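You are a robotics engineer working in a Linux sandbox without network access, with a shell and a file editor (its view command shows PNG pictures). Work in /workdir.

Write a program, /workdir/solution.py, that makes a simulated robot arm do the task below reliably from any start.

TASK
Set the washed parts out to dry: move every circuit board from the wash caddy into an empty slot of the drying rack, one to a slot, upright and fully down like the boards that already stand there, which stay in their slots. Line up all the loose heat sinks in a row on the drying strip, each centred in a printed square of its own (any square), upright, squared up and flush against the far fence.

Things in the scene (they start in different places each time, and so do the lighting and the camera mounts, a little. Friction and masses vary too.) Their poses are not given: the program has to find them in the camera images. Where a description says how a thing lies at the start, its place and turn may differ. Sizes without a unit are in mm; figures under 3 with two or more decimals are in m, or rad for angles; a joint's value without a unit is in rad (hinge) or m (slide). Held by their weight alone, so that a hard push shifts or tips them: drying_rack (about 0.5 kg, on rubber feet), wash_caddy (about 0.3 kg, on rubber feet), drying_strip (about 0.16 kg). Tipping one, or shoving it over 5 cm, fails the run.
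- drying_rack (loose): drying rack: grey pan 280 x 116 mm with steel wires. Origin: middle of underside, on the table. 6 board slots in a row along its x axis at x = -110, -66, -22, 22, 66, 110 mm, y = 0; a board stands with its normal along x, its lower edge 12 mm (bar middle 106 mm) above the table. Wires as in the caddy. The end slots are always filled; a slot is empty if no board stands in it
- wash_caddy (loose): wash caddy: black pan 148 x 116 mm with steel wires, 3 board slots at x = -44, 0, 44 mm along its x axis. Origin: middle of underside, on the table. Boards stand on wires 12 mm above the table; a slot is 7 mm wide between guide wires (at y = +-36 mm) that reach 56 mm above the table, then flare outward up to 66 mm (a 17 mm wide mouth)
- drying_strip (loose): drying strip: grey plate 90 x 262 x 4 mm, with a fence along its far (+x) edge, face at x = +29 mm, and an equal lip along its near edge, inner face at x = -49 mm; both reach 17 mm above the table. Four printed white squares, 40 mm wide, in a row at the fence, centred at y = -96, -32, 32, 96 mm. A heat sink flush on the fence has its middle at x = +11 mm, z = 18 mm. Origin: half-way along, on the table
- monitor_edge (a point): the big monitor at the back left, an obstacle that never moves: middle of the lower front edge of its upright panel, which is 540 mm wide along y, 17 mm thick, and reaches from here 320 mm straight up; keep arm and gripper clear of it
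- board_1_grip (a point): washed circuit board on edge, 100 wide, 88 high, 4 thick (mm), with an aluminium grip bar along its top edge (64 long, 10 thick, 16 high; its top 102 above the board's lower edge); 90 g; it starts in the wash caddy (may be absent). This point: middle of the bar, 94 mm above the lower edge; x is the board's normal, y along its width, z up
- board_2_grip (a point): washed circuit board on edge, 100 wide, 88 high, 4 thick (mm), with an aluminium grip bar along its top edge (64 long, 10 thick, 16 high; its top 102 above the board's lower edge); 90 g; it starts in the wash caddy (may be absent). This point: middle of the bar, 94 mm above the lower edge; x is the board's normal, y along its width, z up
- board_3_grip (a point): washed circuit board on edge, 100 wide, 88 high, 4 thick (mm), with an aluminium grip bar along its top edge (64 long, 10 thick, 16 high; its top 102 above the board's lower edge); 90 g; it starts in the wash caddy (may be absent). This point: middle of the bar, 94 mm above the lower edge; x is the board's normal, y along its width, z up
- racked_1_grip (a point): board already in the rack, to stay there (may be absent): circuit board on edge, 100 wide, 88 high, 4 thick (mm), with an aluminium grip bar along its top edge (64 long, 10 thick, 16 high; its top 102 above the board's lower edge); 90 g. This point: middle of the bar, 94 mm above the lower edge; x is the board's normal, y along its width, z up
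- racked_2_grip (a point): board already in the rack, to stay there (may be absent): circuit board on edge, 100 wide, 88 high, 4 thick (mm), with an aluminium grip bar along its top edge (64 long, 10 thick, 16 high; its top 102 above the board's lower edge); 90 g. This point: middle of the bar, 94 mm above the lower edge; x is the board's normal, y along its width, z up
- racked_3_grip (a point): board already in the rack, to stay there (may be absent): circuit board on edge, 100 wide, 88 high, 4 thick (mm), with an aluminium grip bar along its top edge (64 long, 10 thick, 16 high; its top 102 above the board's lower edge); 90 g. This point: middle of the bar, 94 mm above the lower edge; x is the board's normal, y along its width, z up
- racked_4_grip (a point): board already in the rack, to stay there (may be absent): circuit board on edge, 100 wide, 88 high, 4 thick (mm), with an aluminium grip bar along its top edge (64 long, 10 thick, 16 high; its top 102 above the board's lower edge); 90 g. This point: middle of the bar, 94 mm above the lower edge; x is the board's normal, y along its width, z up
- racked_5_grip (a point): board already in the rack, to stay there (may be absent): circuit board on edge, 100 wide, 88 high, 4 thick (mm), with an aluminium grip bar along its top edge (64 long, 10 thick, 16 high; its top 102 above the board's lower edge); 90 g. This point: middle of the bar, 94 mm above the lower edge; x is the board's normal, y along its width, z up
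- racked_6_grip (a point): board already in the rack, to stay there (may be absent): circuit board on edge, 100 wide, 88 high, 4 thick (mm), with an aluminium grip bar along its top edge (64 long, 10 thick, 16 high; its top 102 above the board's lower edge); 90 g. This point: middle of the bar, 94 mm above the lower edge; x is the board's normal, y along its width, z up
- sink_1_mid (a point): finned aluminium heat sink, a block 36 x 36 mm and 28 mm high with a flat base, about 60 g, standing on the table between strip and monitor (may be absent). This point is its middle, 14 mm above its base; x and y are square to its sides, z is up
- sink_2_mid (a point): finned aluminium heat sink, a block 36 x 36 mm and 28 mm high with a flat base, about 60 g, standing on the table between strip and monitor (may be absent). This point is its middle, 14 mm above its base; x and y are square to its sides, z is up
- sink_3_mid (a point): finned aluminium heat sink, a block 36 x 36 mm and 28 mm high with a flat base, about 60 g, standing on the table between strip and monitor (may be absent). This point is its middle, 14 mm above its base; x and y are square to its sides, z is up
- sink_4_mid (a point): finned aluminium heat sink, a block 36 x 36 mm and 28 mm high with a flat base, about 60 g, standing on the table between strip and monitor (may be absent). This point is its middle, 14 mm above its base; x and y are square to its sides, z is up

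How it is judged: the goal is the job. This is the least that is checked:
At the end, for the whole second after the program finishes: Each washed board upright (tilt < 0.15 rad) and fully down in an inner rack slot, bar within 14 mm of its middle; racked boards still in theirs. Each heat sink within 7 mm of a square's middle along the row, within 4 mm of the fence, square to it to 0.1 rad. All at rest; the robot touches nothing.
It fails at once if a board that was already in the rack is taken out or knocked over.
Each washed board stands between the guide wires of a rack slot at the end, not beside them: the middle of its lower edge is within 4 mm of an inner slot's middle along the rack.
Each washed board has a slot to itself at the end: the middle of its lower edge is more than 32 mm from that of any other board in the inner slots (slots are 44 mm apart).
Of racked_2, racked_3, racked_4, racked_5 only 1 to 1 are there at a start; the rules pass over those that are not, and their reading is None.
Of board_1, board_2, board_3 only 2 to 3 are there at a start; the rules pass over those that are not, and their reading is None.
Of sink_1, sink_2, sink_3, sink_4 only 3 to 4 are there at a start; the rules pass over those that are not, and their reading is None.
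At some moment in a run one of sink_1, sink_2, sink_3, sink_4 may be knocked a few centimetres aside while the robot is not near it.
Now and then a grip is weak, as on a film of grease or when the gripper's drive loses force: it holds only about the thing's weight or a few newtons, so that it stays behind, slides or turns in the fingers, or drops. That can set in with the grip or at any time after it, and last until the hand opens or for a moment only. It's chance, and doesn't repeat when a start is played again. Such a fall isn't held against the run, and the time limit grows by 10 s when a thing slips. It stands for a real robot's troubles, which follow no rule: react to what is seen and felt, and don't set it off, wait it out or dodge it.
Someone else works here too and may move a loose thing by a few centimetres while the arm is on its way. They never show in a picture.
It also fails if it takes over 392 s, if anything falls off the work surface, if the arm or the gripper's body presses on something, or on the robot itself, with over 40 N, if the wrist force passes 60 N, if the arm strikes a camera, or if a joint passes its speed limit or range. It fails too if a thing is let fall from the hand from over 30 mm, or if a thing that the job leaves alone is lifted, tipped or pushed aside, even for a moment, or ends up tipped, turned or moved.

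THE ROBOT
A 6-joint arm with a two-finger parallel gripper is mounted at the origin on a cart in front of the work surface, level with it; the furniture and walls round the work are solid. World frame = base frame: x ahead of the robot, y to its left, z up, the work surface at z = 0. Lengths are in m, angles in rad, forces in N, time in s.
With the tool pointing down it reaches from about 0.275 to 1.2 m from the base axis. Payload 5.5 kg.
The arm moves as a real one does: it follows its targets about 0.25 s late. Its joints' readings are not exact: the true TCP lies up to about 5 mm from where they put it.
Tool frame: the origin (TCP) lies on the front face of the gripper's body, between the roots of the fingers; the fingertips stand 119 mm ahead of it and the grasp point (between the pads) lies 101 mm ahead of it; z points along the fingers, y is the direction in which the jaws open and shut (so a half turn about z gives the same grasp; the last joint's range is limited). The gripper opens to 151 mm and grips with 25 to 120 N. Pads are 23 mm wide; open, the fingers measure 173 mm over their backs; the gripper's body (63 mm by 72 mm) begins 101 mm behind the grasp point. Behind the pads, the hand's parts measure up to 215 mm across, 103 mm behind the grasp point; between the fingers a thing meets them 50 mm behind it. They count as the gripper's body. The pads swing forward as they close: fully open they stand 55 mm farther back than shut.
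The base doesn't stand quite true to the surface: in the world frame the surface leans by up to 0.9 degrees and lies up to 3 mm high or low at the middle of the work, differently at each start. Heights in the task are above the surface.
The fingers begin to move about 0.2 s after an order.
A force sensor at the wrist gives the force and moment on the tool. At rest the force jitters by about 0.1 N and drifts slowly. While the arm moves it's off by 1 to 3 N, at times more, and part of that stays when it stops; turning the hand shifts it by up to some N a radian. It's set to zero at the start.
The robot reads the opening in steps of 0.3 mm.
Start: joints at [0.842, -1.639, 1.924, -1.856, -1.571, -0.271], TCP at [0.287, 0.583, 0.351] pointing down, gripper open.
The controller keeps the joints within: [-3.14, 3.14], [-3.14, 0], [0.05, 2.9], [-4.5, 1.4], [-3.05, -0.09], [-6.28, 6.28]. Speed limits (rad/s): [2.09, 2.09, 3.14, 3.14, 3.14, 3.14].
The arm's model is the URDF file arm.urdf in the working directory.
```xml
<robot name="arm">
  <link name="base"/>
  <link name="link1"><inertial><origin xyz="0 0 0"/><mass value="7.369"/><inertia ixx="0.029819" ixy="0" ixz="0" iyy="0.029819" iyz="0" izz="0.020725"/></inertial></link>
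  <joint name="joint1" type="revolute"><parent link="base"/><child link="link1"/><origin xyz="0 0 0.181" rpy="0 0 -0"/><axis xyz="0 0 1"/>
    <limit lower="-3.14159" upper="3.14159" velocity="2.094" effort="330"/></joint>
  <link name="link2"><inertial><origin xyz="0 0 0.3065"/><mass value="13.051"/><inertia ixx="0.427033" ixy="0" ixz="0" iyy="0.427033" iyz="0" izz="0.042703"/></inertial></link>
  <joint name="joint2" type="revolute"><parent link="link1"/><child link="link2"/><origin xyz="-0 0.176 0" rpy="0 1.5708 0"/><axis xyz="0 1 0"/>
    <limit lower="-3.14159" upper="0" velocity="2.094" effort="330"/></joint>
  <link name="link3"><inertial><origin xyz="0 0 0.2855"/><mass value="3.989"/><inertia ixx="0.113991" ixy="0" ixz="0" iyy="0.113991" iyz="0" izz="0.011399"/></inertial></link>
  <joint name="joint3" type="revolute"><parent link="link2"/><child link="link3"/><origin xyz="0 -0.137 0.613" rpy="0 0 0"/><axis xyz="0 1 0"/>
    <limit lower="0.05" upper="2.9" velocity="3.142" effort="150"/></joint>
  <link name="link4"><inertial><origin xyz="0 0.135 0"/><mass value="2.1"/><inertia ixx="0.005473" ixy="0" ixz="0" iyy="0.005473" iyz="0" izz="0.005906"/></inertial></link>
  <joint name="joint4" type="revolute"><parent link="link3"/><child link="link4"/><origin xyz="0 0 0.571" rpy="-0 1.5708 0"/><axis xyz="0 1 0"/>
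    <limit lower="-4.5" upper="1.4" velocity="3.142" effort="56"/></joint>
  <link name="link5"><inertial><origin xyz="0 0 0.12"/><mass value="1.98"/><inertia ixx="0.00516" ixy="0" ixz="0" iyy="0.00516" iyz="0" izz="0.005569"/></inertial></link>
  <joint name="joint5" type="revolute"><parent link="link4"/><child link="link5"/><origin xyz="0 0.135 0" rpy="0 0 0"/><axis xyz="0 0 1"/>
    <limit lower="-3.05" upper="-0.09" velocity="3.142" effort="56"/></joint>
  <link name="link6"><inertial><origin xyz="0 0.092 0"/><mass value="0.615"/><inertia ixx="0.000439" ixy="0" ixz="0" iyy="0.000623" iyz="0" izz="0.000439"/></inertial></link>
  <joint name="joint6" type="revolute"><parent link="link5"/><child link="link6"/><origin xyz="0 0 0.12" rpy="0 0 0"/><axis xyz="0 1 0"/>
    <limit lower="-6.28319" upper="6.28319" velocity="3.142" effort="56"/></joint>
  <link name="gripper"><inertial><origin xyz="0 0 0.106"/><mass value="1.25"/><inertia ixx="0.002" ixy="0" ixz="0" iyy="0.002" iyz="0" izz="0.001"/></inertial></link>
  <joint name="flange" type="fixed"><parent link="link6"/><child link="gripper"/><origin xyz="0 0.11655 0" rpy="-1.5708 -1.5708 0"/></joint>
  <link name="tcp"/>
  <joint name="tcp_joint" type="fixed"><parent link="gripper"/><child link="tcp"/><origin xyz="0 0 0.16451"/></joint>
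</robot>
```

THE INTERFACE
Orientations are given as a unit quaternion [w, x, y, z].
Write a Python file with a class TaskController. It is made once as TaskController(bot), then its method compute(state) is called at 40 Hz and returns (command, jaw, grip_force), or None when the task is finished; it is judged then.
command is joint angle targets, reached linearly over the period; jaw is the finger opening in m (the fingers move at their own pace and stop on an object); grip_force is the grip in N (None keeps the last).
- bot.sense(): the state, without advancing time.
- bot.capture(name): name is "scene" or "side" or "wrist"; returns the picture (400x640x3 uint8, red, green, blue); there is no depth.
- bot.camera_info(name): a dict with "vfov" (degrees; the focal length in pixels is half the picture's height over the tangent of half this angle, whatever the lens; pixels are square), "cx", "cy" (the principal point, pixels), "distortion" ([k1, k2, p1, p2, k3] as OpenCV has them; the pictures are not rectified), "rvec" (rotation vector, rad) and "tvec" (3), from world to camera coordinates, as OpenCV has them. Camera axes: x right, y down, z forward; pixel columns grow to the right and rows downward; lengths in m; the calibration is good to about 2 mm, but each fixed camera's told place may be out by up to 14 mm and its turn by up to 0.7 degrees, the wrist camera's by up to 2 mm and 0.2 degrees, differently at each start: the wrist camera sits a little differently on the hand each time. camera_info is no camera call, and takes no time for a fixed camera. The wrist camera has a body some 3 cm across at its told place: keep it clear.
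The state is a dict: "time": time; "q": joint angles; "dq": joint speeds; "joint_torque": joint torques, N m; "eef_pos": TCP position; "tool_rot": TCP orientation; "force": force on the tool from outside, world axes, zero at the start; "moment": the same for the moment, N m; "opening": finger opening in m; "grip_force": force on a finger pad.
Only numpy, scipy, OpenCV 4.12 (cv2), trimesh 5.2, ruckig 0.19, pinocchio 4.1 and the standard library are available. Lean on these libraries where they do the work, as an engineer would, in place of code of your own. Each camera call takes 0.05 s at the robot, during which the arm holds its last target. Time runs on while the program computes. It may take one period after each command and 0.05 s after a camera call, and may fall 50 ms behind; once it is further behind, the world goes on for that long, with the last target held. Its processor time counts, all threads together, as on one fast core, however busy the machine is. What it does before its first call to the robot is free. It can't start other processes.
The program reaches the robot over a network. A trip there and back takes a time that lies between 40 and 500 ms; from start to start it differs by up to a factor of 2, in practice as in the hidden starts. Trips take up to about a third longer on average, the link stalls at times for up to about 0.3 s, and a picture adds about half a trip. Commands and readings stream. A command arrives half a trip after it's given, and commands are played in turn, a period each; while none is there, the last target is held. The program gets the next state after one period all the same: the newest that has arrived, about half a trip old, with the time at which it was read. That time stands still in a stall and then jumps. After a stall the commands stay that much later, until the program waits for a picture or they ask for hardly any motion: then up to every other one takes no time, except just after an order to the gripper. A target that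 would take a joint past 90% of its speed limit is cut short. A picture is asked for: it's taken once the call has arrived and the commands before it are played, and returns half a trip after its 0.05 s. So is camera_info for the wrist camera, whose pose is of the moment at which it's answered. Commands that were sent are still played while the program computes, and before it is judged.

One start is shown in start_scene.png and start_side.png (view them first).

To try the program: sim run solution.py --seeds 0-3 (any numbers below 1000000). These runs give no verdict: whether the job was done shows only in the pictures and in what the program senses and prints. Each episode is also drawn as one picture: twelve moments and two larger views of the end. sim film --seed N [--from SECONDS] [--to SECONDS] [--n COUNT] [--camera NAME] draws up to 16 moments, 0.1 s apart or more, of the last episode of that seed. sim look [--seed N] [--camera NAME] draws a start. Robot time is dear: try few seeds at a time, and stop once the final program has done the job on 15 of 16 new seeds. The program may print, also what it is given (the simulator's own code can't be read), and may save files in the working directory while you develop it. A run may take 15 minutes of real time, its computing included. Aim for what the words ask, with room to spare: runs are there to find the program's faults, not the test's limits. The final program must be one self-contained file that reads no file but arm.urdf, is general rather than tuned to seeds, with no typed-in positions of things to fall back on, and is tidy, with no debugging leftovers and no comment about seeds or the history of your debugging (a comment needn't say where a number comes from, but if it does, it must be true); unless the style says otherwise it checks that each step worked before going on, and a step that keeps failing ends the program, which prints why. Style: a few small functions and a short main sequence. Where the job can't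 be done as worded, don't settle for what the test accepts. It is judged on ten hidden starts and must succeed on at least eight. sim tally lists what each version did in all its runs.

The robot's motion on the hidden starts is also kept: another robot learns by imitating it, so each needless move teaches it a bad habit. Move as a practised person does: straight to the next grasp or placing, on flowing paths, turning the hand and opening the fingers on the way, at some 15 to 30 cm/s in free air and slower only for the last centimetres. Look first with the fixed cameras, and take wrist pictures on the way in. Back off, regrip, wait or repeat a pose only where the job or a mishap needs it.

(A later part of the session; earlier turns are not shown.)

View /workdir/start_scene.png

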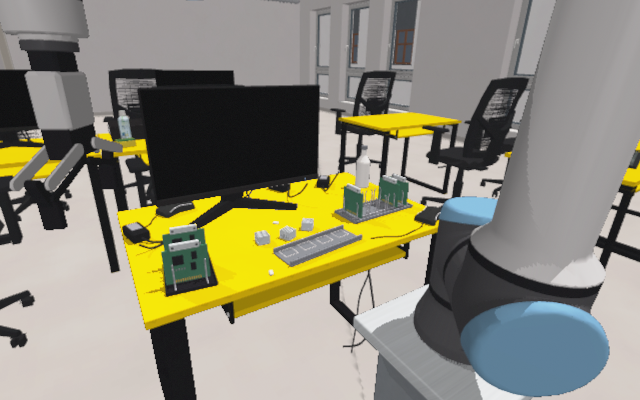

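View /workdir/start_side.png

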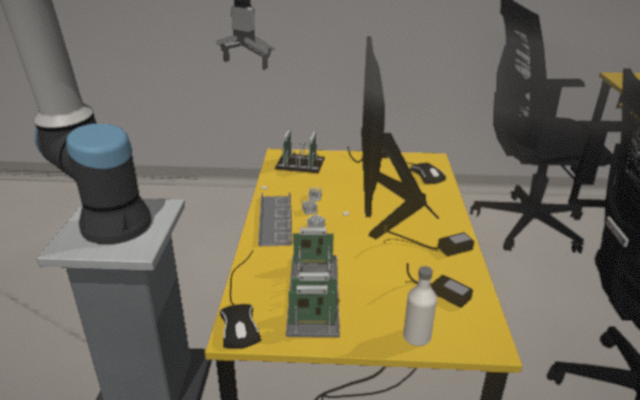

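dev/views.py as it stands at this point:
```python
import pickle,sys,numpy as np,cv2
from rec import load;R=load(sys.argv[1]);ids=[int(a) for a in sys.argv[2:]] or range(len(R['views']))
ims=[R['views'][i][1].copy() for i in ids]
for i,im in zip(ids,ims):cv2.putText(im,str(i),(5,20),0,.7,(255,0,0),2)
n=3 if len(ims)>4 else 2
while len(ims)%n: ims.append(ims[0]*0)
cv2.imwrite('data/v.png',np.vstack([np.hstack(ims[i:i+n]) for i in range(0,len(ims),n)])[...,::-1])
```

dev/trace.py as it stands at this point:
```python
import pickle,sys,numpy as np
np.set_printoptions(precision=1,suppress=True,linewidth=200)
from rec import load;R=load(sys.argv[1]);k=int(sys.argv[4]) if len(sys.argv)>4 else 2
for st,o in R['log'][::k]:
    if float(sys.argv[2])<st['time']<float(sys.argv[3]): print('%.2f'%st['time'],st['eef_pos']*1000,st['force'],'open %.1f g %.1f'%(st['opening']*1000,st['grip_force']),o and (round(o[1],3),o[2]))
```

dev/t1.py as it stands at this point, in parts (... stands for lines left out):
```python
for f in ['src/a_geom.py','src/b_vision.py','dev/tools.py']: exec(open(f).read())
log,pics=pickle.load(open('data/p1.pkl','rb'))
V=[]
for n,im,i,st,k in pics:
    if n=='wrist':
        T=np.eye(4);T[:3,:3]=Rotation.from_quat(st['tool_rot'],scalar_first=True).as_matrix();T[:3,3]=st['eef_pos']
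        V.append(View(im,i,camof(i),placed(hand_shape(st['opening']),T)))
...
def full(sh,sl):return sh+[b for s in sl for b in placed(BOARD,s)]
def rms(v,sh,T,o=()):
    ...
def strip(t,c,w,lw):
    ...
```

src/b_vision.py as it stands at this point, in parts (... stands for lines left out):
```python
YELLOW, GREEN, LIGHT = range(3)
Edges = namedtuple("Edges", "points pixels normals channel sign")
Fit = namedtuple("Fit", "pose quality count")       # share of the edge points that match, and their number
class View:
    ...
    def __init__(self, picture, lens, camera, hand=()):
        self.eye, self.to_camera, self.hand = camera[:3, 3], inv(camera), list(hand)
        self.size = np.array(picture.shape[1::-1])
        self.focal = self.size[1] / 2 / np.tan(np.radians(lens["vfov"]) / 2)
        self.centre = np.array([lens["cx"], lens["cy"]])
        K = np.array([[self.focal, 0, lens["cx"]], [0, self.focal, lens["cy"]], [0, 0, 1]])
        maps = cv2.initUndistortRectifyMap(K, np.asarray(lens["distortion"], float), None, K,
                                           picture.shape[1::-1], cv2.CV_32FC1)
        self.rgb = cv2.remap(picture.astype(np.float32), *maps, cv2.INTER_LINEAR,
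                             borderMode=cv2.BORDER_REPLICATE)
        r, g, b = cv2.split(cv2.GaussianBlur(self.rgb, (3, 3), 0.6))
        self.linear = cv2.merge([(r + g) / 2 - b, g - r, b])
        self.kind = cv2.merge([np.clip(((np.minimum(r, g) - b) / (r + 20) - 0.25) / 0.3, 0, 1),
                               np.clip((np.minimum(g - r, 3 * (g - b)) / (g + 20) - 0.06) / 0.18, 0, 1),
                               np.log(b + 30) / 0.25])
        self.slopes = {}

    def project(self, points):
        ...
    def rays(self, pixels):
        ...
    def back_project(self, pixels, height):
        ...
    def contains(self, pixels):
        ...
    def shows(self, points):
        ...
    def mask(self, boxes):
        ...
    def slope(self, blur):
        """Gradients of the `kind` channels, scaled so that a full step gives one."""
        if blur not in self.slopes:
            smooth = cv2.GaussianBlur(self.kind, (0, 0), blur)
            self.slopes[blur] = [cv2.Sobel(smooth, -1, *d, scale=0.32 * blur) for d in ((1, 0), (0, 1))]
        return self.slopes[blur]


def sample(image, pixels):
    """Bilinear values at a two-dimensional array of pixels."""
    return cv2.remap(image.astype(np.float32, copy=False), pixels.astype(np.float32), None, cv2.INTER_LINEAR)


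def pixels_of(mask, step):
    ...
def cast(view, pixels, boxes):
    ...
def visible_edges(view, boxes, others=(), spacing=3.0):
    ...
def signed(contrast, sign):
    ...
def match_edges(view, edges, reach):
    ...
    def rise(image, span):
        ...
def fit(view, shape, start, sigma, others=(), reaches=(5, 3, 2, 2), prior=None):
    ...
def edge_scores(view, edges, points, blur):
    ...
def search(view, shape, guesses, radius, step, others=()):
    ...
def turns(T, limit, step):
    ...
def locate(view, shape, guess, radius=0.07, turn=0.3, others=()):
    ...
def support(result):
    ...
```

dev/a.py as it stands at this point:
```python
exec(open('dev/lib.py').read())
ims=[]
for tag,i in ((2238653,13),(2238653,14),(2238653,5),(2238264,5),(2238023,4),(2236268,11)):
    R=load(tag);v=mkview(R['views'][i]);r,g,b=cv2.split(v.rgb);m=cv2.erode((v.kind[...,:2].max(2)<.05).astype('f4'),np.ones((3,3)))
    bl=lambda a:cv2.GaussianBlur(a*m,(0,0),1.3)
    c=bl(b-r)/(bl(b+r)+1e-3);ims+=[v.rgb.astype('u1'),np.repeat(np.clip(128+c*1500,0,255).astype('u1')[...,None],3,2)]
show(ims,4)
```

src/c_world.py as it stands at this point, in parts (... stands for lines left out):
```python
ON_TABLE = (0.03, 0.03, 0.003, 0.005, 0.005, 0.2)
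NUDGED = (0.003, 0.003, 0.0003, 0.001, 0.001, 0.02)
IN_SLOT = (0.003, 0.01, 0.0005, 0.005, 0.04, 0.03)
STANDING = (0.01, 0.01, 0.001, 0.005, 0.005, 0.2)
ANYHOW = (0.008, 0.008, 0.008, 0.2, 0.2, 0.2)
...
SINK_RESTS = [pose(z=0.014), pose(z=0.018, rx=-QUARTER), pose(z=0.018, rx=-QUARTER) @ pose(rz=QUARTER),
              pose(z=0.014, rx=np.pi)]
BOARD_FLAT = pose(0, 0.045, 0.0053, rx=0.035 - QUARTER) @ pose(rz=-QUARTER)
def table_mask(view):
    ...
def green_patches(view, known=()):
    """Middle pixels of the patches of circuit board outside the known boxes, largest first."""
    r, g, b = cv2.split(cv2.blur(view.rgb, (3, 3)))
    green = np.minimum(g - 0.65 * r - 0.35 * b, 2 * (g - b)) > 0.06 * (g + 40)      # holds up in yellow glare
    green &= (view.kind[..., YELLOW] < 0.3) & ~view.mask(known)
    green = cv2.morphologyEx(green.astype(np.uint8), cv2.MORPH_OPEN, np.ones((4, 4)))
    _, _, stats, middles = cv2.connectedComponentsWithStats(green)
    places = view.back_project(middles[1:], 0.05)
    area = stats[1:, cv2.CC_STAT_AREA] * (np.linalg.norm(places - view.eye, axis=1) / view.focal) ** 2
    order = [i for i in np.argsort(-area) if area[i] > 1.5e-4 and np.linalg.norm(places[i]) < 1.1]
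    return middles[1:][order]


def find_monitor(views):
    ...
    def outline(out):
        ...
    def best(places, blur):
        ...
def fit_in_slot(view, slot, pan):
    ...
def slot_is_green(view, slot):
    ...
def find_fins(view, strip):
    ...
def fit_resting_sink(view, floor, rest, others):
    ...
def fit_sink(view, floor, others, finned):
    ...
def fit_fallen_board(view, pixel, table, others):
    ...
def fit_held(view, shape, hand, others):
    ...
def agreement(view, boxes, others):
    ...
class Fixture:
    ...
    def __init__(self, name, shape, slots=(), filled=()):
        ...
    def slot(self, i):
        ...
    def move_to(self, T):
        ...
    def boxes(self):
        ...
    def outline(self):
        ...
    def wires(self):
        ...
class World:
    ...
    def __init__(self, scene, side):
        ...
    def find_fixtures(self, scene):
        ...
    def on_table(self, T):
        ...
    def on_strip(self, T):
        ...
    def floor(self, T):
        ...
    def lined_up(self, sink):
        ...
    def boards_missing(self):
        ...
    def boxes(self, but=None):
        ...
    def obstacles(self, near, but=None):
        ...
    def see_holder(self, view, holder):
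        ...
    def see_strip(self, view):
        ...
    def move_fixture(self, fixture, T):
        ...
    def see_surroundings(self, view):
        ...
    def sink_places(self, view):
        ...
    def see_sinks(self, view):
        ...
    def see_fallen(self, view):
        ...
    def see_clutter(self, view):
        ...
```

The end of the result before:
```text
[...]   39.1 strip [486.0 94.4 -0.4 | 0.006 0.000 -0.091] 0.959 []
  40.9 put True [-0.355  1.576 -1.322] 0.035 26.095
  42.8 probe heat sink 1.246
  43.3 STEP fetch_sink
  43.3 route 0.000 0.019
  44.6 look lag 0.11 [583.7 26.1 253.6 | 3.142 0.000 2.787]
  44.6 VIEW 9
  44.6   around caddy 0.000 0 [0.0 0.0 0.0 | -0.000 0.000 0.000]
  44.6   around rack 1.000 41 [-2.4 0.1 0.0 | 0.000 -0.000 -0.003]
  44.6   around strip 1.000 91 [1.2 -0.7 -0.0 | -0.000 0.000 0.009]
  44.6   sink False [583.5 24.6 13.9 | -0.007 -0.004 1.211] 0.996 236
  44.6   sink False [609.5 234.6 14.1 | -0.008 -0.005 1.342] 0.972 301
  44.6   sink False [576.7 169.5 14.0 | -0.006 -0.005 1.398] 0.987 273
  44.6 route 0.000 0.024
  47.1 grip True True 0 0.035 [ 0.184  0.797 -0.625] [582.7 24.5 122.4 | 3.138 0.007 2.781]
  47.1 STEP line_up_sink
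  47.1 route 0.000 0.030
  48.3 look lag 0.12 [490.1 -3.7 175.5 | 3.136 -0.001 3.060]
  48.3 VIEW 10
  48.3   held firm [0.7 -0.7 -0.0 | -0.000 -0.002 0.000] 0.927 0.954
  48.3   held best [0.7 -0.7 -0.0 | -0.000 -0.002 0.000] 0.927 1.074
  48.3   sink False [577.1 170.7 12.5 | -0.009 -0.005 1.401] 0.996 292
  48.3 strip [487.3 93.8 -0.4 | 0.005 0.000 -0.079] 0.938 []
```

```bash
cd /workdir; python dev/views.py 22449441 2 3 4 5 12 18; cp data/v.png data/v1.png; python dev/views.py 22449431 3 8 10 5; python dev/trace.py 22449441 70 71.5 2
```

View /workdir/data/v1.png

View /workdir/data/v.png

```text
70.01 [461.2  60.8 176.5] [-0.4  4.2 -0.3] open 34.6 g 32.3 (0.0, 25.0)
70.06 [461.2  60.8 176.5] [-0.3  4.2 -0.3] open 34.6 g 32.3 (0.0, 25.0)
70.11 [461.2  60.8 176.5] [-0.5  4.2 -0.2] open 34.6 g 32.3 (0.0, 25.0)
70.15 [461.2  60.8 176.5] [-0.4  4.3 -0.3] open 34.6 g 32.3 (0.0, 25.0)
70.22 [461.2  60.8 176.5] [-0.3  4.3 -0.2] open 34.6 g 32.3 (0.0, 25.0)
70.26 [461.2  60.8 176.4] [-0.4  4.3 -0.1] open 34.6 g 32.3 (0.0, 25.0)
70.30 [461.1  60.7 176.2] [-0.4  4.3  0. ] open 34.6 g 32.3 (0.0, 25.0)
70.36 [461.   60.7 175.5] [-0.6  4.3  0.2] open 34.6 g 32.3 (0.0, 25.0)
70.42 [460.6  60.7 173.7] [-0.4  4.9  0.5] open 34.6 g 32.3 (0.0, 25.0)
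70.46 [460.3  60.7 171.5] [-0.1  4.6  0.9] open 34.6 g 32.3 (0.0, 25.0)
70.52 [459.8  60.6 167.4] [0.2 4.3 0.6] open 34.6 g 32.3 (0.0, 25.0)
70.56 [459.4  60.5 163.5] [0.2 4.  0.7] open 34.6 g 32.3 (0.0, 25.0)
70.61 [459.   60.5 158.3] [0.  3.8 0.3] open 34.6 g 32.3 (0.0, 25.0)
70.67 [458.6  60.5 152. ] [-0.5  4.7  0. ] open 34.6 g 32.3 (0.0, 25.0)
70.71 [458.4  60.4 147.6] [-0.5  4.7 -1.3] open 34.6 g 32.3 (0.0, 25.0)
70.76 [458.4  60.4 142.9] [ 0.2  4.5 -0.7] open 34.6 g 32.3 (0.0, 25.0)
70.81 [458.4  60.5 138.8] [ 0.1  4.7 -0.9] open 34.6 g 32.3 (0.0, 25.0)
70.86 [458.7  60.5 135.7] [-0.4  4.2 -1.1] open 34.6 g 32.3 (0.0, 25.0)
70.91 [459.2  60.5 133.4] [-0.6  4.3 -0.8] open 34.6 g 32.3 (0.0, 25.0)
70.96 [459.7  60.4 131.7] [-0.2  3.9 -0.6] open 34.6 g 32.3 (0.0, 25.0)
71.01 [460.4  60.4 130.6] [-10.1   6.   31.5] open 34.6 g 35.9 (0.0, 25.0)
71.07 [461.7  60.2 130.6] [-11.2   6.   37.5] open 34.6 g 36.6 (0.0, 25.0)
71.12 [462.6  60.1 130.6] [-11.4   6.   39.9] open 34.6 g 36.9 (0.0, 25.0)
71.17 [463.2  60.1 130.6] [-11.    5.4  40.3] open 34.6 g 36.9 (0.0, 25.0)
71.21 [463.5  60.  130.5] [-11.2   5.4  40.5] open 34.6 g 36.9 (0.0, 25.0)
71.26 [463.7  60.  130.5] [-11.4   5.5  40.5] open 34.6 g 37.0 (0.0, 25.0)
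71.31 [463.8  60.  130.5] [-11.3   5.5  40.3] open 34.6 g 36.9 (0.0, 25.0)
71.36 [463.9  60.  130.6] [-11.3   5.5  40.2] open 34.6 g 36.9 (0.0, 25.0)
71.41 [463.9  60.  130.6] [-11.2   5.4  40.1] open 34.6 g 36.9 (0.0, 25.0)
71.46 [463.9  60.  130.6] [-11.1   5.4  39.7] open 34.6 g 36.9 (0.0, 25.0)
```

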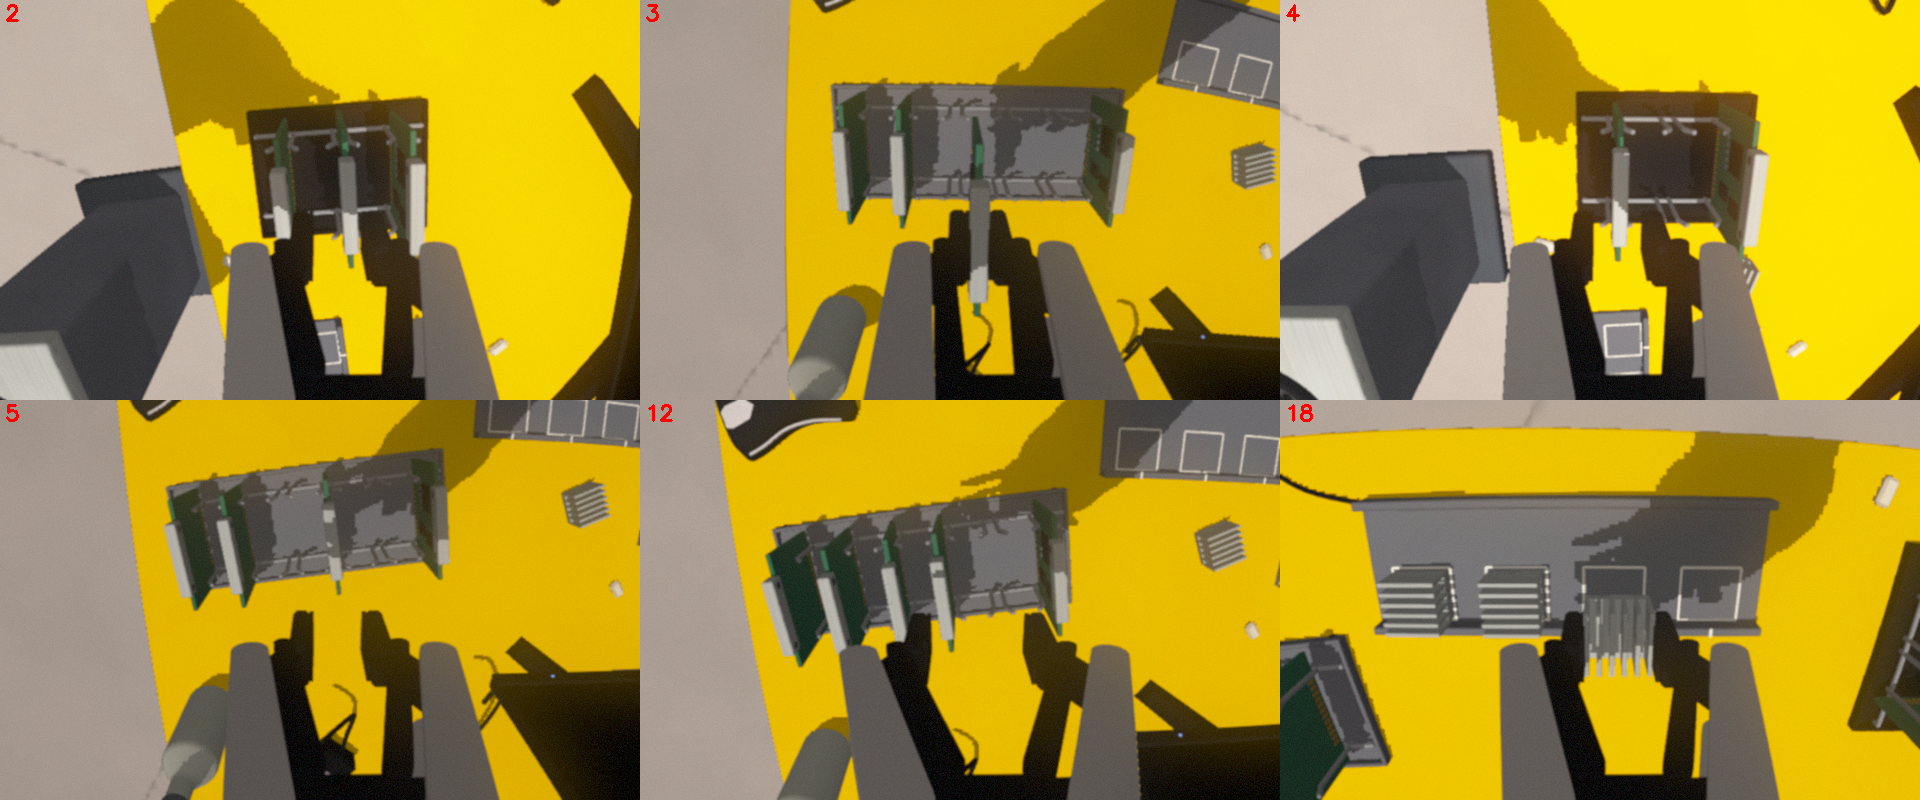

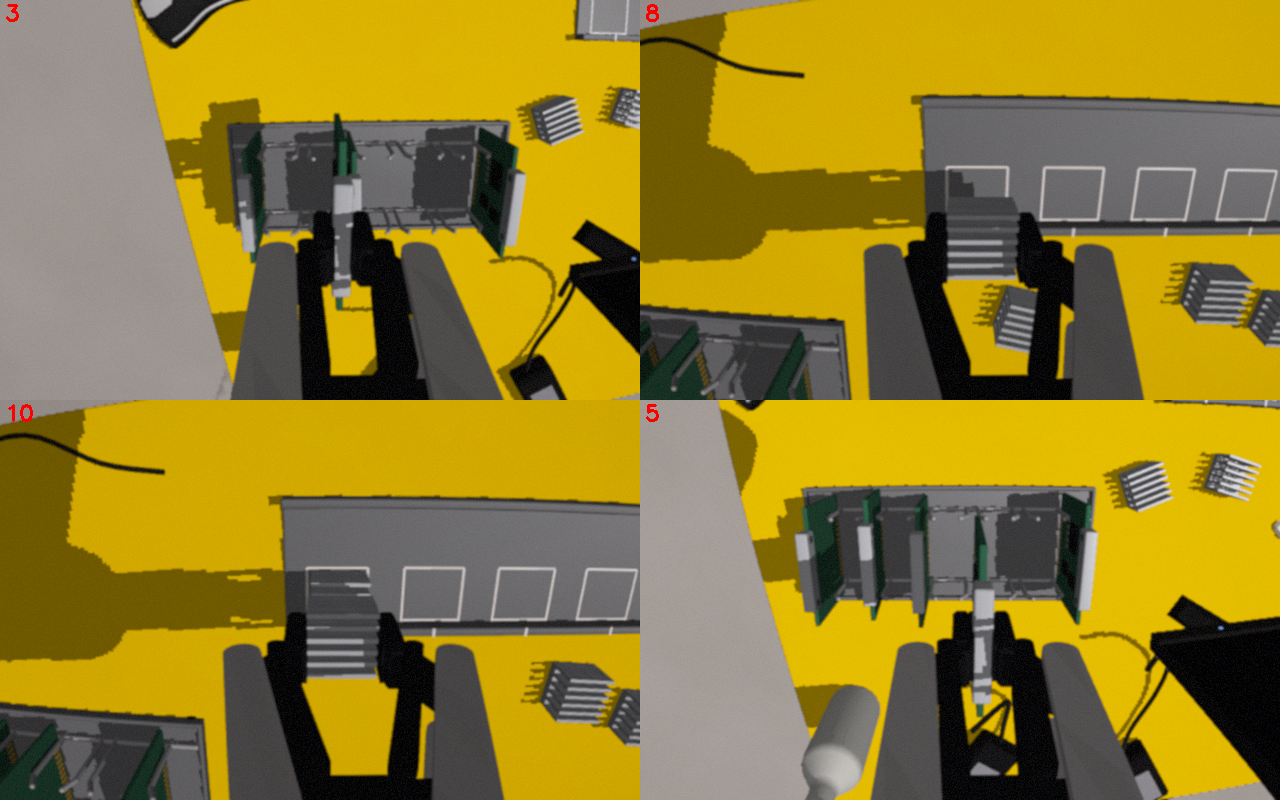

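```bash
cd /workdir; python - <<'E'
s=open('src/b_vision.py').read()
s=s.replace('''        self.rgb = cv2.remap(picture.astype(np.float32), *maps, cv2.INTER_LINEAR,
                             borderMode=cv2.BORDER_REPLICATE)
        r, g, b = cv2.split(cv2.GaussianBlur(self.rgb, (3, 3), 0.6))
        self.linear = cv2.merge([(r + g) / 2 - b, g - r, b])
        self.kind = cv2.merge([np.clip(((np.minimum(r, g) - b) / (r + 20) - 0.25) / 0.3, 0, 1),
''','''        picture = cv2.remap(picture.astype(np.float32), *maps, cv2.INTER_LINEAR, borderMode=cv2.BORDER_REPLICATE)
        picture = cv2.GaussianBlur(picture, (3, 3), 0.6)
        self.rgb = without_glare(picture)
        r, g, b = cv2.split(picture)
        self.linear = cv2.merge([(r + g) / 2 - b, g - r, b])
        r, g, b = cv2.split(self.rgb)
        self.kind = cv2.merge([np.clip(((np.minimum(r, g) - b) / (r + 20) - 0.3) / 0.28, 0, 1),
''')
s=s.replace('''def sample(image''','''def without_glare(picture):
    """The picture less the veil that the bright table throws over it, judged by how red dark things are."""
    r, g, b = cv2.split(picture[::2, ::2])
    dark = cv2.erode(((np.minimum(r, g) - b < 0.5 * (r + 20)) & (b < 110)).astype(np.float32), np.ones((3, 3)))
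    excess, weight = (cv2.GaussianBlur(a, (0, 0), 7) for a in (dark * (r * r - b * b), dark))
    veil = cv2.resize(np.maximum(excess, 0) / (weight + 0.01), picture.shape[1::-1])
    return np.sqrt(np.maximum(picture ** 2 - veil[..., None] * np.float32([1, 0.6, 0]), np.minimum(picture, 25) ** 2))


def sample(image''')
open('src/b_vision.py','w').write(s)
E
cat > dev/a.py <<'E'
exec(open('dev/lib.py').read())
ims=[]
for tag,i in ((22449441,2),(22449441,4),(22449441,3),(22449441,12),(2238023,4),(2236268,0),(2238023,0),(2238264,2)):
    R=load(tag);t=time.process_time();v=mkview(R['views'][i]);print(time.process_time()-t);ims+=[v.rgb.astype('u1'),(v.kind*[255,255,0]).astype('u1')]
show(ims,4)
E
python dev/a.py; python dev/trace.py 22449441 66.9 68.4 3
```

View /workdir/data/v.png

```text
0.019774165000000066
0.015983711999999928
0.012373630000000135
0.010515038000000088
0.011254339000000169
0.009894118000000063
0.009339366999999932
0.010249498000000079
66.94 [532.3 237.  123.1] [-3.6  3.1 -0. ] open 49.9 g 0.0 (0.0, 25.0)
67.01 [532.3 237.  122.7] [-3.8  3.2  0.3] open 49.9 g 0.0 (0.0, 25.0)
67.08 [532.4 237.  122.6] [-3.7  3.2  0.4] open 49.9 g 0.0 (0.0, 25.0)
67.16 [532.4 237.  122.7] [-3.7  3.2  0.3] open 47.4 g 0.0 (0.0, 25.0)
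67.22 [532.4 237.  122.7] [-4.4  2.9  2.1] open 37.1 g 0.8 (0.0, 25.0)
67.31 [532.6 237.  122.9] [-3.4  3.3  2.9] open 35.1 g 26.3 (0.0, 25.0)
67.38 [532.6 237.  122.9] [-3.4  3.2  2.4] open 35.1 g 26.3 (0.0, 25.0)
67.46 [532.6 237.  122.9] [-3.2  3.2  2.4] open 35.1 g 26.3 (0.0, 25.0)
67.54 [532.6 237.  122.9] [-3.1  3.2  2.5] open 35.1 g 26.3 (0.0, 25.0)
67.61 [532.6 237.  122.9] [-3.2  3.3  1.8] open 35.1 g 26.3 (0.0, 25.0)
67.68 [532.4 237.  123.1] [-3.9  3.3 -0.8] open 35.1 g 26.1 (0.0, 25.0)
67.77 [532.2 237.  124.9] [-3.9  3.6 -1.1] open 35.1 g 26.1 (0.0, 25.0)
67.83 [532.2 237.  128.5] [-3.3  3.3 -1. ] open 35.1 g 26.1 (0.0, 25.0)
67.91 [532.3 236.8 135.3] [-3.1  3.2 -0.7] open 35.1 g 26.1 (0.0, 25.0)
67.99 [532.  235.5 145.3] [-3.8  4.1 -0.1] open 35.1 g 26.1 (0.0, 25.0)
68.05 [531.1 233.1 152.6] [-3.   5.3  1.2] open 35.1 g 26.1 (0.0, 25.0)
68.13 [528.7 226.7 161.3] [-2.3  4.1  0.9] open 35.1 g 26.1 (0.0, 25.0)
68.20 [525.7 218.8 165.9] [-2.5  5.   1.3] open 35.1 g 26.1 (0.0, 25.0)
68.28 [521.2 207.7 168.7] [-2.9  4.2 -0.7] open 35.9 g 4.8 (0.0, 25.0)
68.34 [516.7 196.5 169.9] [-2.3  4.6 -1.4] open 34.6 g 32.0 (0.0, 25.0)
```

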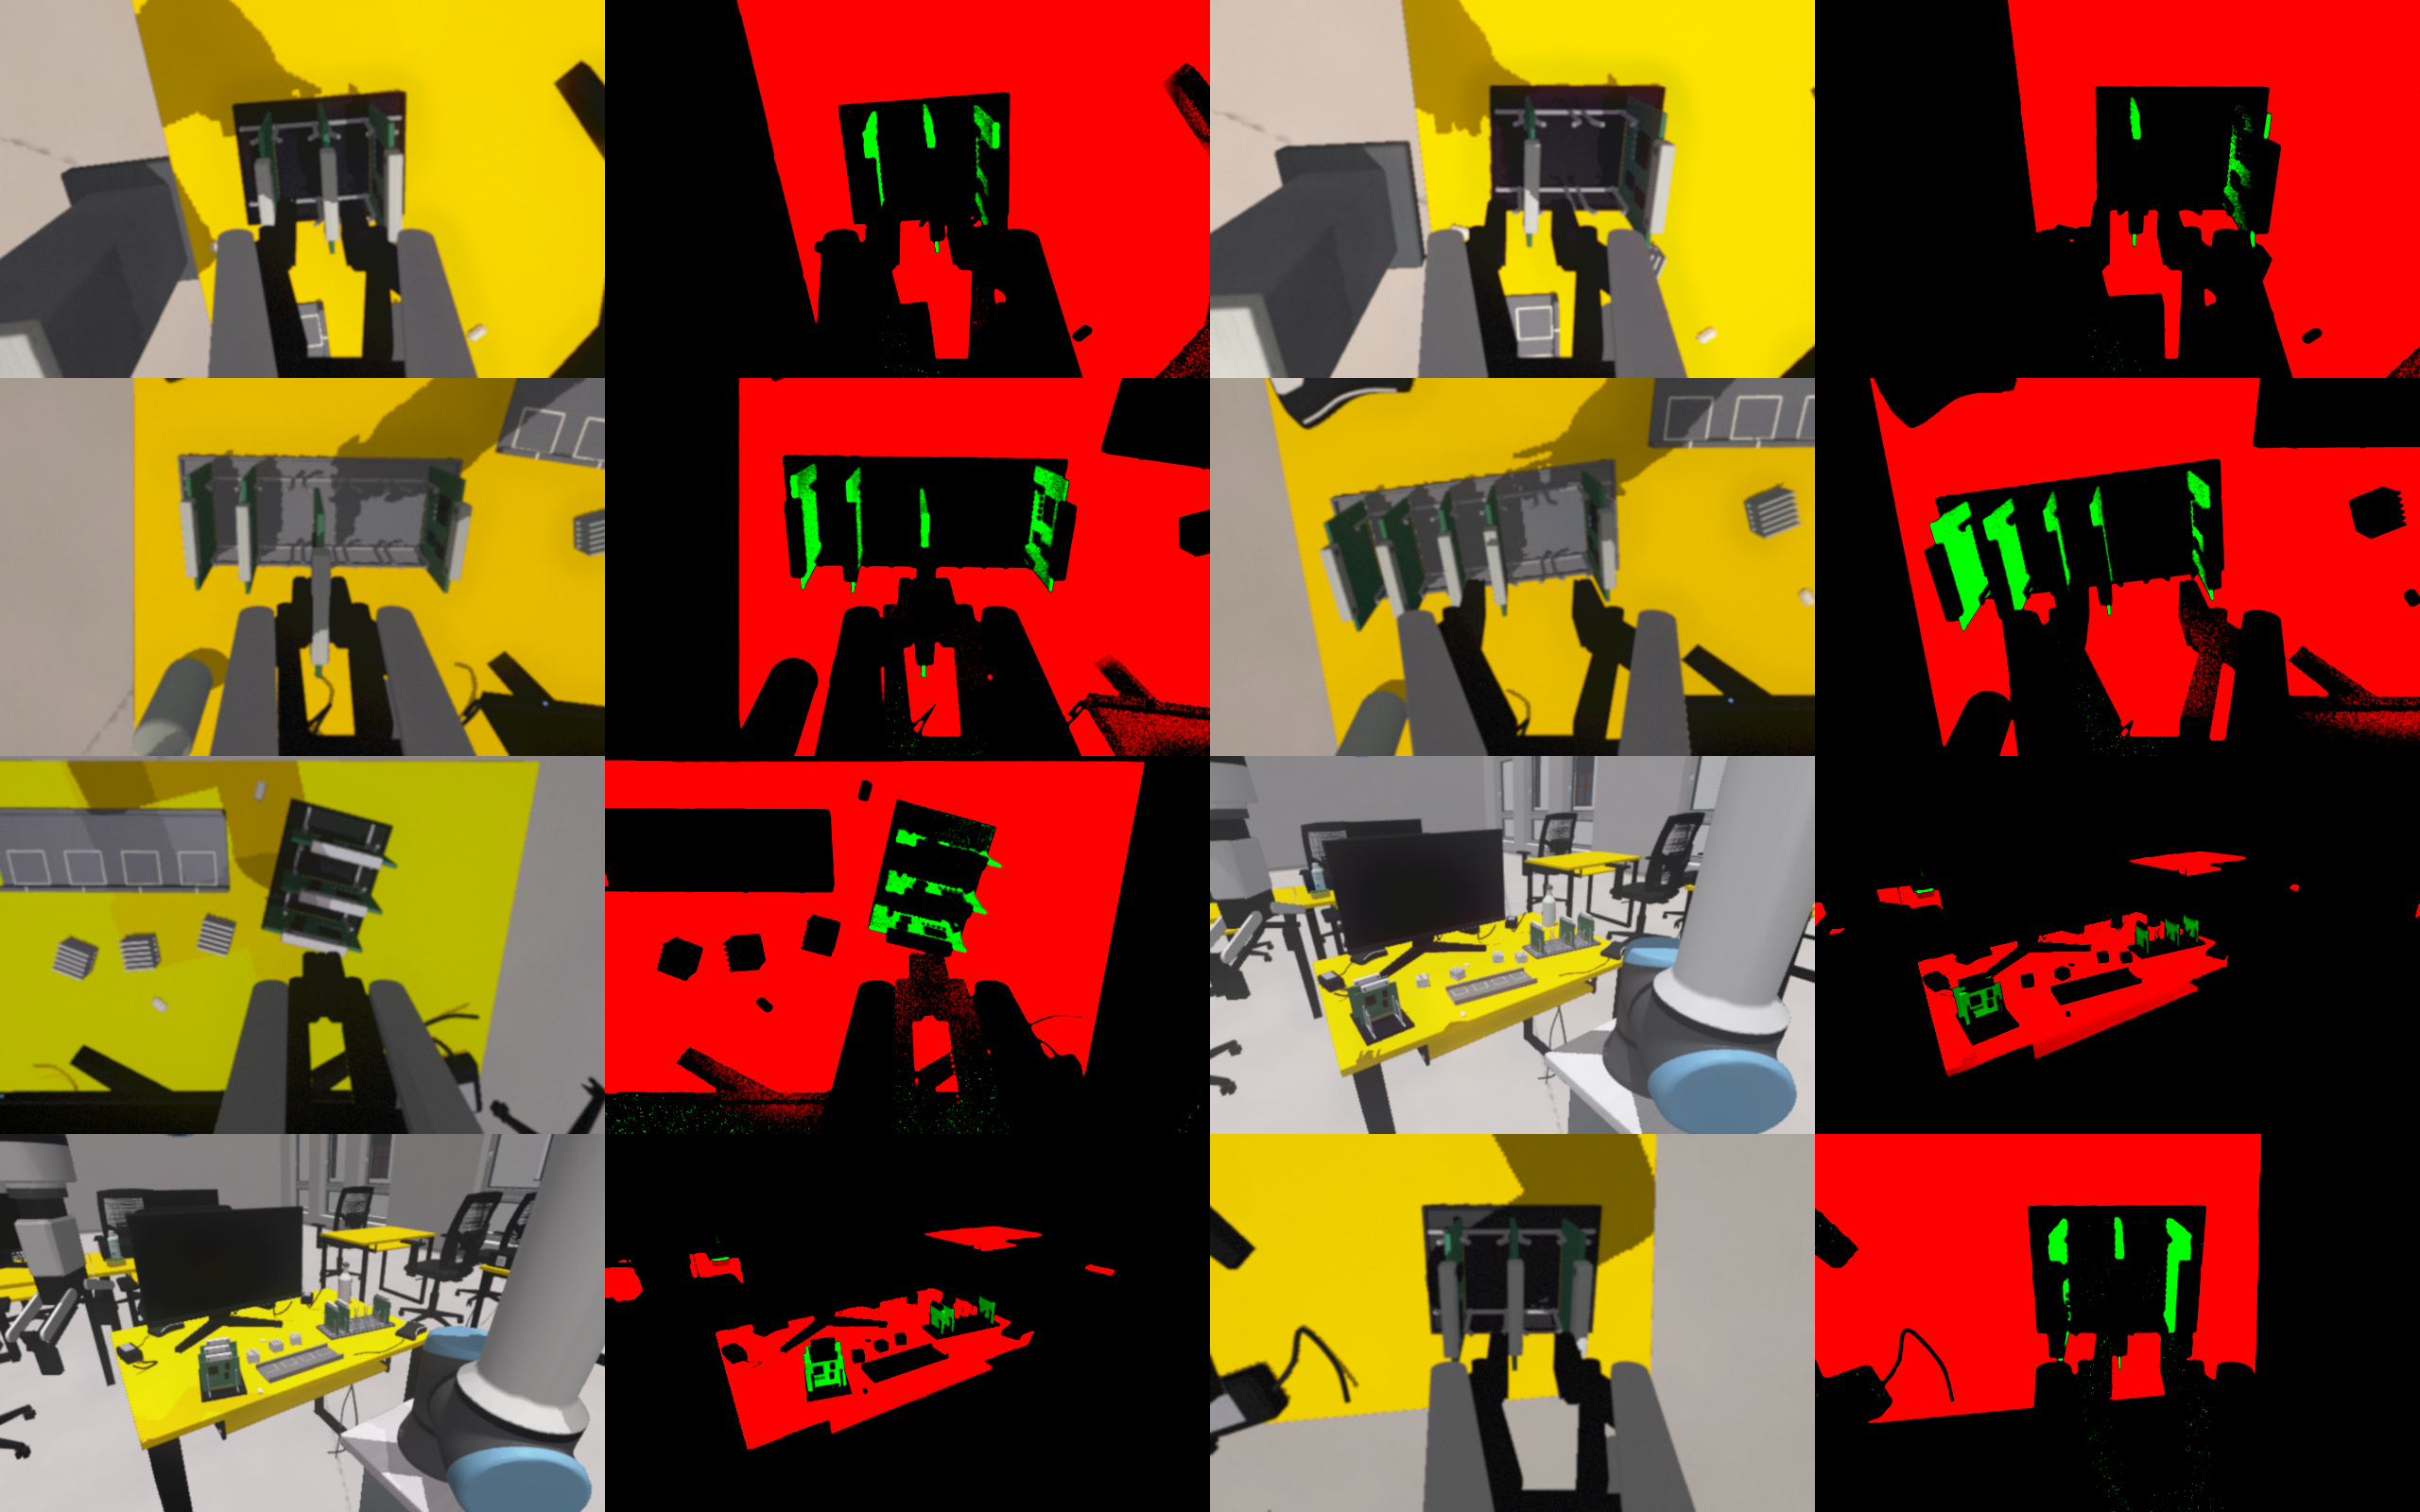

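```bash
cd /workdir; python - <<'E'
s=open('src/b_vision.py').read()
a=s.index("        self.kind = cv2.merge");b=s.index("        self.slopes = {}")
s=s[:a]+'''        yellow = np.clip(np.minimum(((np.minimum(r, g) - b) / (r + 20) - 0.3) / 0.28, (r - 35) / 25), 0, 1)
        green = np.clip((np.minimum(g - 0.75 * r - 0.25 * b, 3 * (g - b)) / (g + 40) - 0.04) / 0.09, 0, 1)
        self.kind = cv2.merge([yellow, green * (1 - cv2.dilate(yellow, np.ones((3, 3)))), np.log(b + 30) / 0.25])
'''+s[b:]
open('src/b_vision.py','w').write(s)
s=open('src/c_world.py').read()
a=s.index("    r, g, b = cv2.split(cv2.blur");b=s.index("    green = cv2.morphologyEx")
s=s[:a]+"    green = (cv2.blur(view.kind[..., GREEN], (3, 3)) > 0.4) & ~view.mask(known)\n"+s[b:]
open('src/c_world.py','w').write(s)
E
cat > dev/held.py <<'E'
exec(open('dev/lib.py').read())
nt=note;note=lambda *a:None
ims=[]
for tag,ids,kind,d in ((2236268,(3,),'b',0),(2238653,(3,5),'b',0),(2238264,(3,5),'b',0),(22449441,(3,11),'b',0),(22449431,(3,5),'b',0),(2236268,(5,7,9,11),'s',.008),(2238653,(7,9,11,13),'s',.008),(22449441,(14,16,18),'s',.0095),(22449431,(8,10),'s',.0095)):
    R=load(tag);w=World(*[mkview(r) for r in R['views'][:2]])
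    for i in ids:
        v=mkview(R['views'][i]);b=v.hand[0];f=fingers(.0085 if kind=='b' else .0351)[0];hand=b.pose@inv(f.pose)@GRASP
        if kind=='b':
            w.see_holder(v,w.rack);o=w.rack.boxes();shapes=[placed(BOARD,inv(GRASP)@inv(BOARDS.grips[0].tool))]
        else:
            o=placed(STRIP+PRINT,locate(v,STRIP,w.strip.pose)[0]);shapes=[placed(SINK,inv(GRASP)@inv(make_grip(pose(z=d,rz=a),.036,0,0).tool)) for a in(0,QUARTER)]
        fs=[(fit(v,sh,hand,(.003,.002,.0002,.002,.003,.002),o,(8,5,3,2)),sh) for sh in shapes];firm,sh=max(fs,key=lambda x:x[0].quality)
        out=''
        for sg in ((.01,.002,.01,.002,.003,.002),(.01,.002,.01,.002,.05,.002)):
            l=fit(v,sh,firm.pose,sg,o,(4,3,2,2));out+=' || %s %.2f %.2f'%(np.round(offset(hand,l.pose)[[0,2,4]]*1000,1),l.quality,agreement(v,placed(sh,l.pose),o))
        print(tag,i,kind,np.round(offset(hand,firm.pose)[:2]*1000,1),'%.2f %.2f'%(firm.quality,agreement(v,placed(sh,firm.pose),o)),out)
        if kind=='b' and len(ims)<9: ims.append(draw(v,placed(sh,firm.pose),o,k=5)[500:1650,1580:1830])
show(ims,9)
E
python dev/held.py
```

View /workdir/data/v.png

```text
2236268 3 b [-0.6 -0.9] 0.64 0.74  || [-2.4  4.6 -0.8] 0.84 0.82 || [ -3.2   7.  -31.5] 0.85 0.74
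2238653 3 b [-0.7 -0.9] 0.84 0.96  || [-0.7 -0.2 -1.7] 0.83 0.96 || [ -1.7   2.  -30. ] 0.85 0.89
2238653 5 b [-1.2 -0.9] 0.58 0.62  || [-3.1  5.5 -0.5] 0.69 0.93 || [ -4.1   7.7 -15.3] 0.68 0.81
2238264 3 b [-3.2 -1.6] 0.77 0.46  || [-4.9  5.6 -0.5] 0.86 0.70 || [-4.9  5.5 -0.3] 0.86 0.70
2238264 5 b [-0.6 -1.3] 0.77 0.66  || [-1.7  2.9 -0.2] 0.83 0.69 || [-2.   3.7 -8.1] 0.83 0.67
22449441 3 b [ 0.3 -2.6] 0.64 0.75  || [-0.6  2.4 -1.2] 0.68 0.77 || [-0.3  1.7 -8.7] 0.69 0.77
22449441 11 b [ 0.5 -1. ] 0.76 0.76  || [-0.1  1.3 -1.1] 0.77 0.78 || [ -0.6   2.8 -18.4] 0.78 0.72
22449431 3 b [ 2.  -0.2] 0.47 0.51  || [-0.6  7.6 -0.7] 0.79 0.86 || [ -1.8  10.4 -21.8] 0.79 0.83
22449431 5 b [-0.3 -0.8] 0.64 0.82  || [-0.6  0.9 -0.3] 0.64 0.81 || [-0.7  1.  -1.7] 0.64 0.81
2236268 5 s [-0.  -0.2] 0.58 0.64  || [-0.8  1.7 -2.7] 0.59 0.63 || [ -0.9   1.6 -13.7] 0.58 0.63
2236268 7 s [ 0.  -0.3] 0.62 0.67  || [-0.9  1.8 -2.4] 0.62 0.66 || [ -0.8   1.6 -16.4] 0.62 0.66
2236268 9 s [-0.1 -0.2] 0.59 0.64  || [-1.   1.8 -2.4] 0.57 0.63 || [ -1.    1.7 -15.1] 0.58 0.63
2236268 11 s [ 0.5 -0.8] 0.62 0.67  || [ 0.2  0.6 -3.8] 0.61 0.66 || [  0.1   0.6 -18. ] 0.63 0.67
2238653 7 s [-0.2 -0.6] 0.93 0.94  || [-0.3  0.1 -0.3] 0.93 0.94 || [-0.5  0.5 -6. ] 0.93 0.95
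2238653 9 s [-0.5 -0.7] 0.95 0.96  || [-0.6  0.4  0.4] 0.95 0.96 || [-0.9  0.9 -6.2] 0.95 0.96
2238653 11 s [-0.2 -0.6] 0.91 0.94  || [-0.5  0.6  0.5] 0.90 0.94 || [ -1.4   2.1 -17.1] 0.92 0.95
2238653 13 s [-0.  -0.4] 0.92 0.95  || [-0.1  0.2  0.2] 0.93 0.95 || [-0.2  0.3 -0.5] 0.92 0.95
22449441 14 s [-0.4 -0.2] 0.84 0.86  || [-0.4  0.2 -1.9] 0.84 0.86 || [ -0.7   0.6 -13.2] 0.84 0.86
22449441 16 s [ 0.1 -0.2] 0.84 0.85  || [ 0.4 -0.7 -1.2] 0.84 0.85 || [ 0.2 -0.3 -7.7] 0.84 0.85
22449441 18 s [ 0.7 -0.1] 0.74 0.75  || [-0.2  2.2  0.2] 0.75 0.76 || [-0.2  2.3 -3.6] 0.76 0.75
22449431 8 s [-0.1 -0.5] 0.98 0.99  || [-0.3  0.4 -3.1] 0.98 0.99 || [ -0.6   0.9 -21.1] 0.98 0.99
22449431 10 s [ 0.6 -0.8] 0.94 0.96  || [ 1.6 -2.  -0.8] 0.93 0.96 || [  0.4   0.2 -19.5] 0.95 0.96
```

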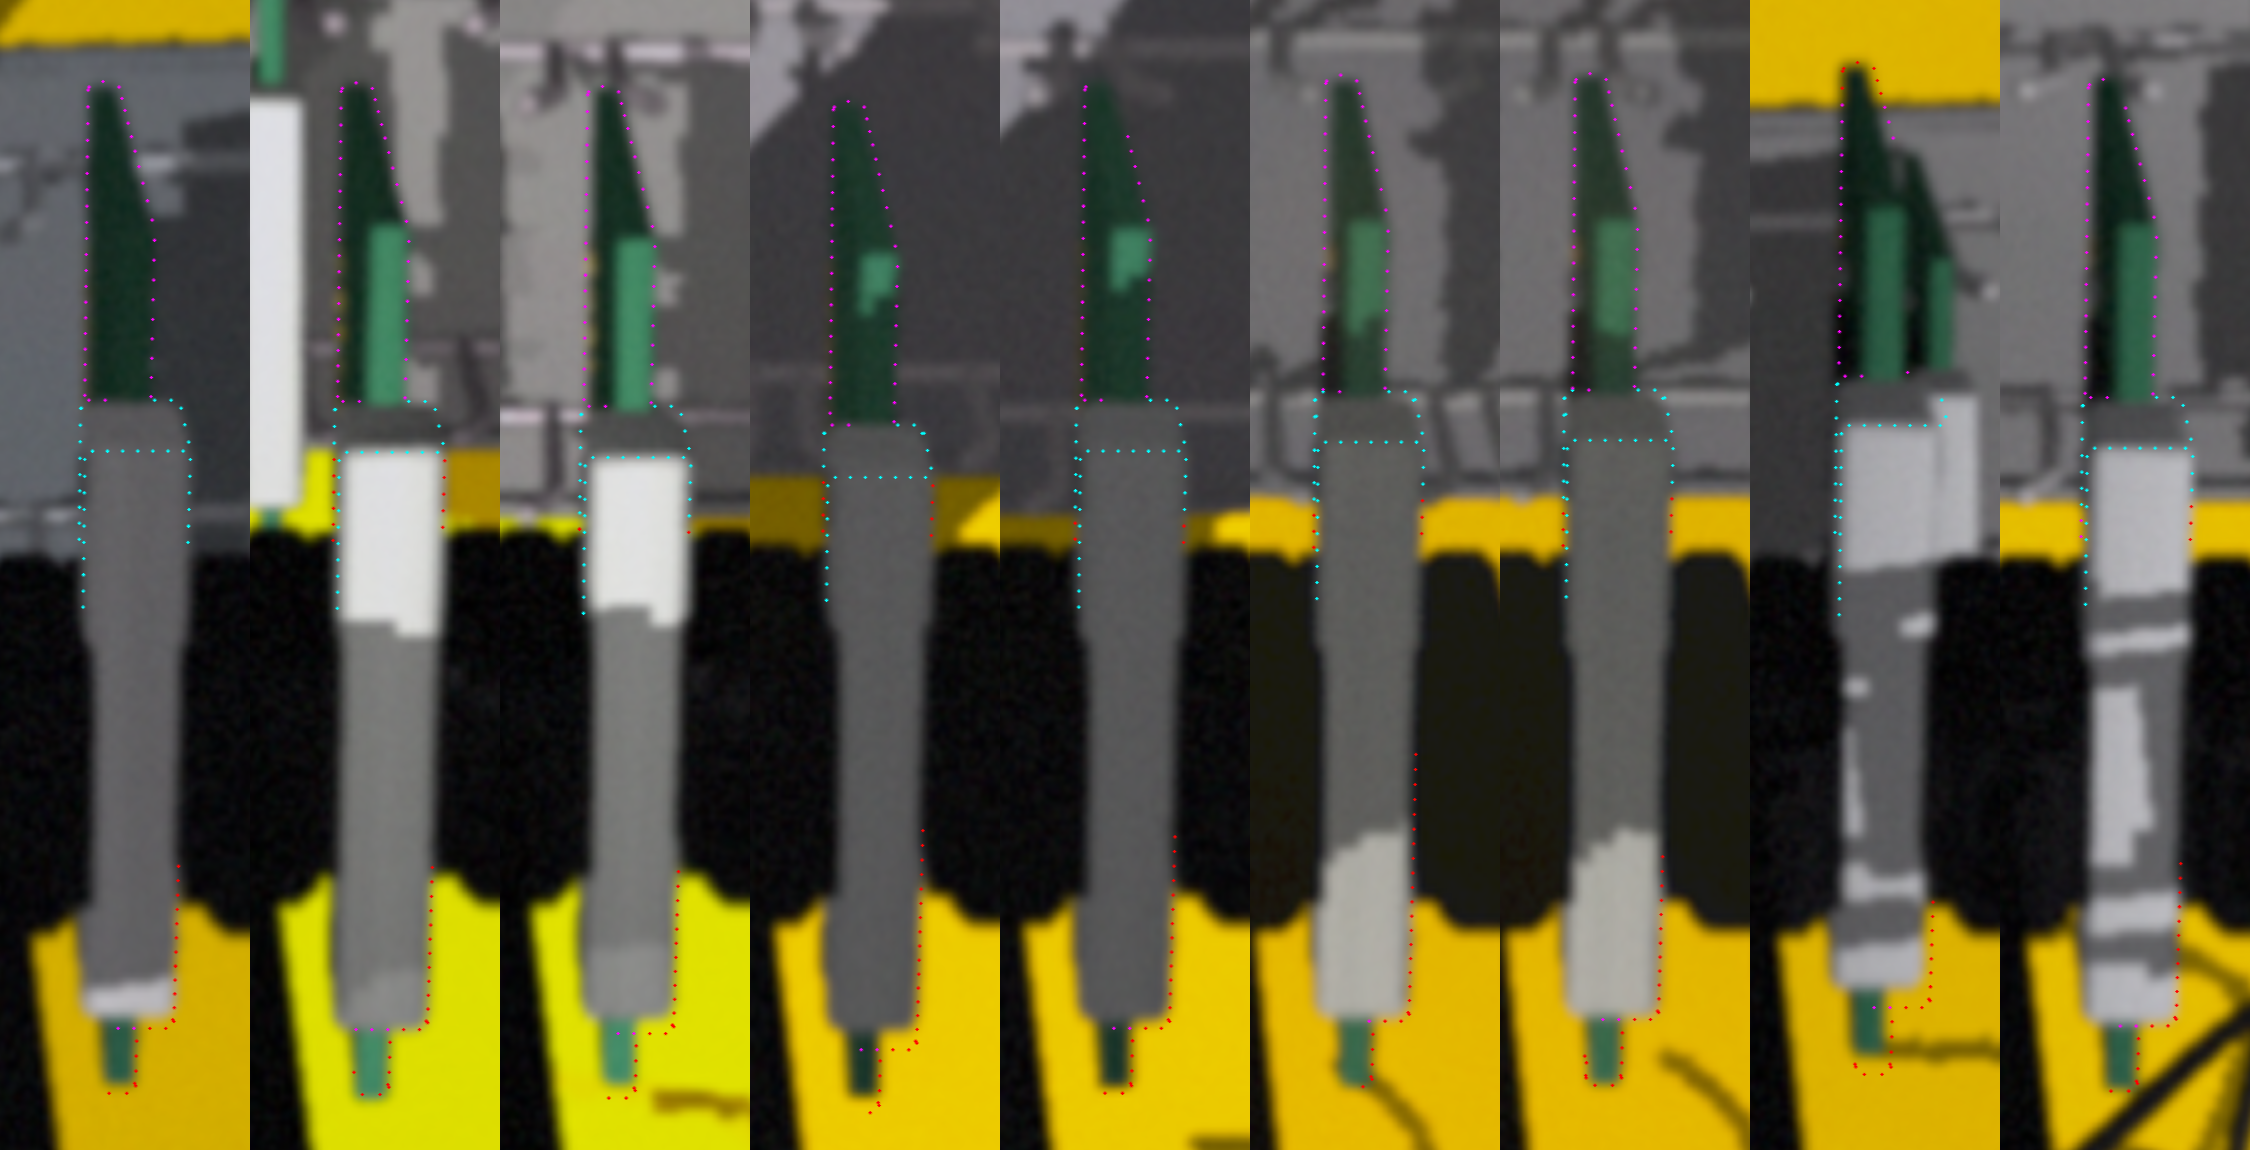

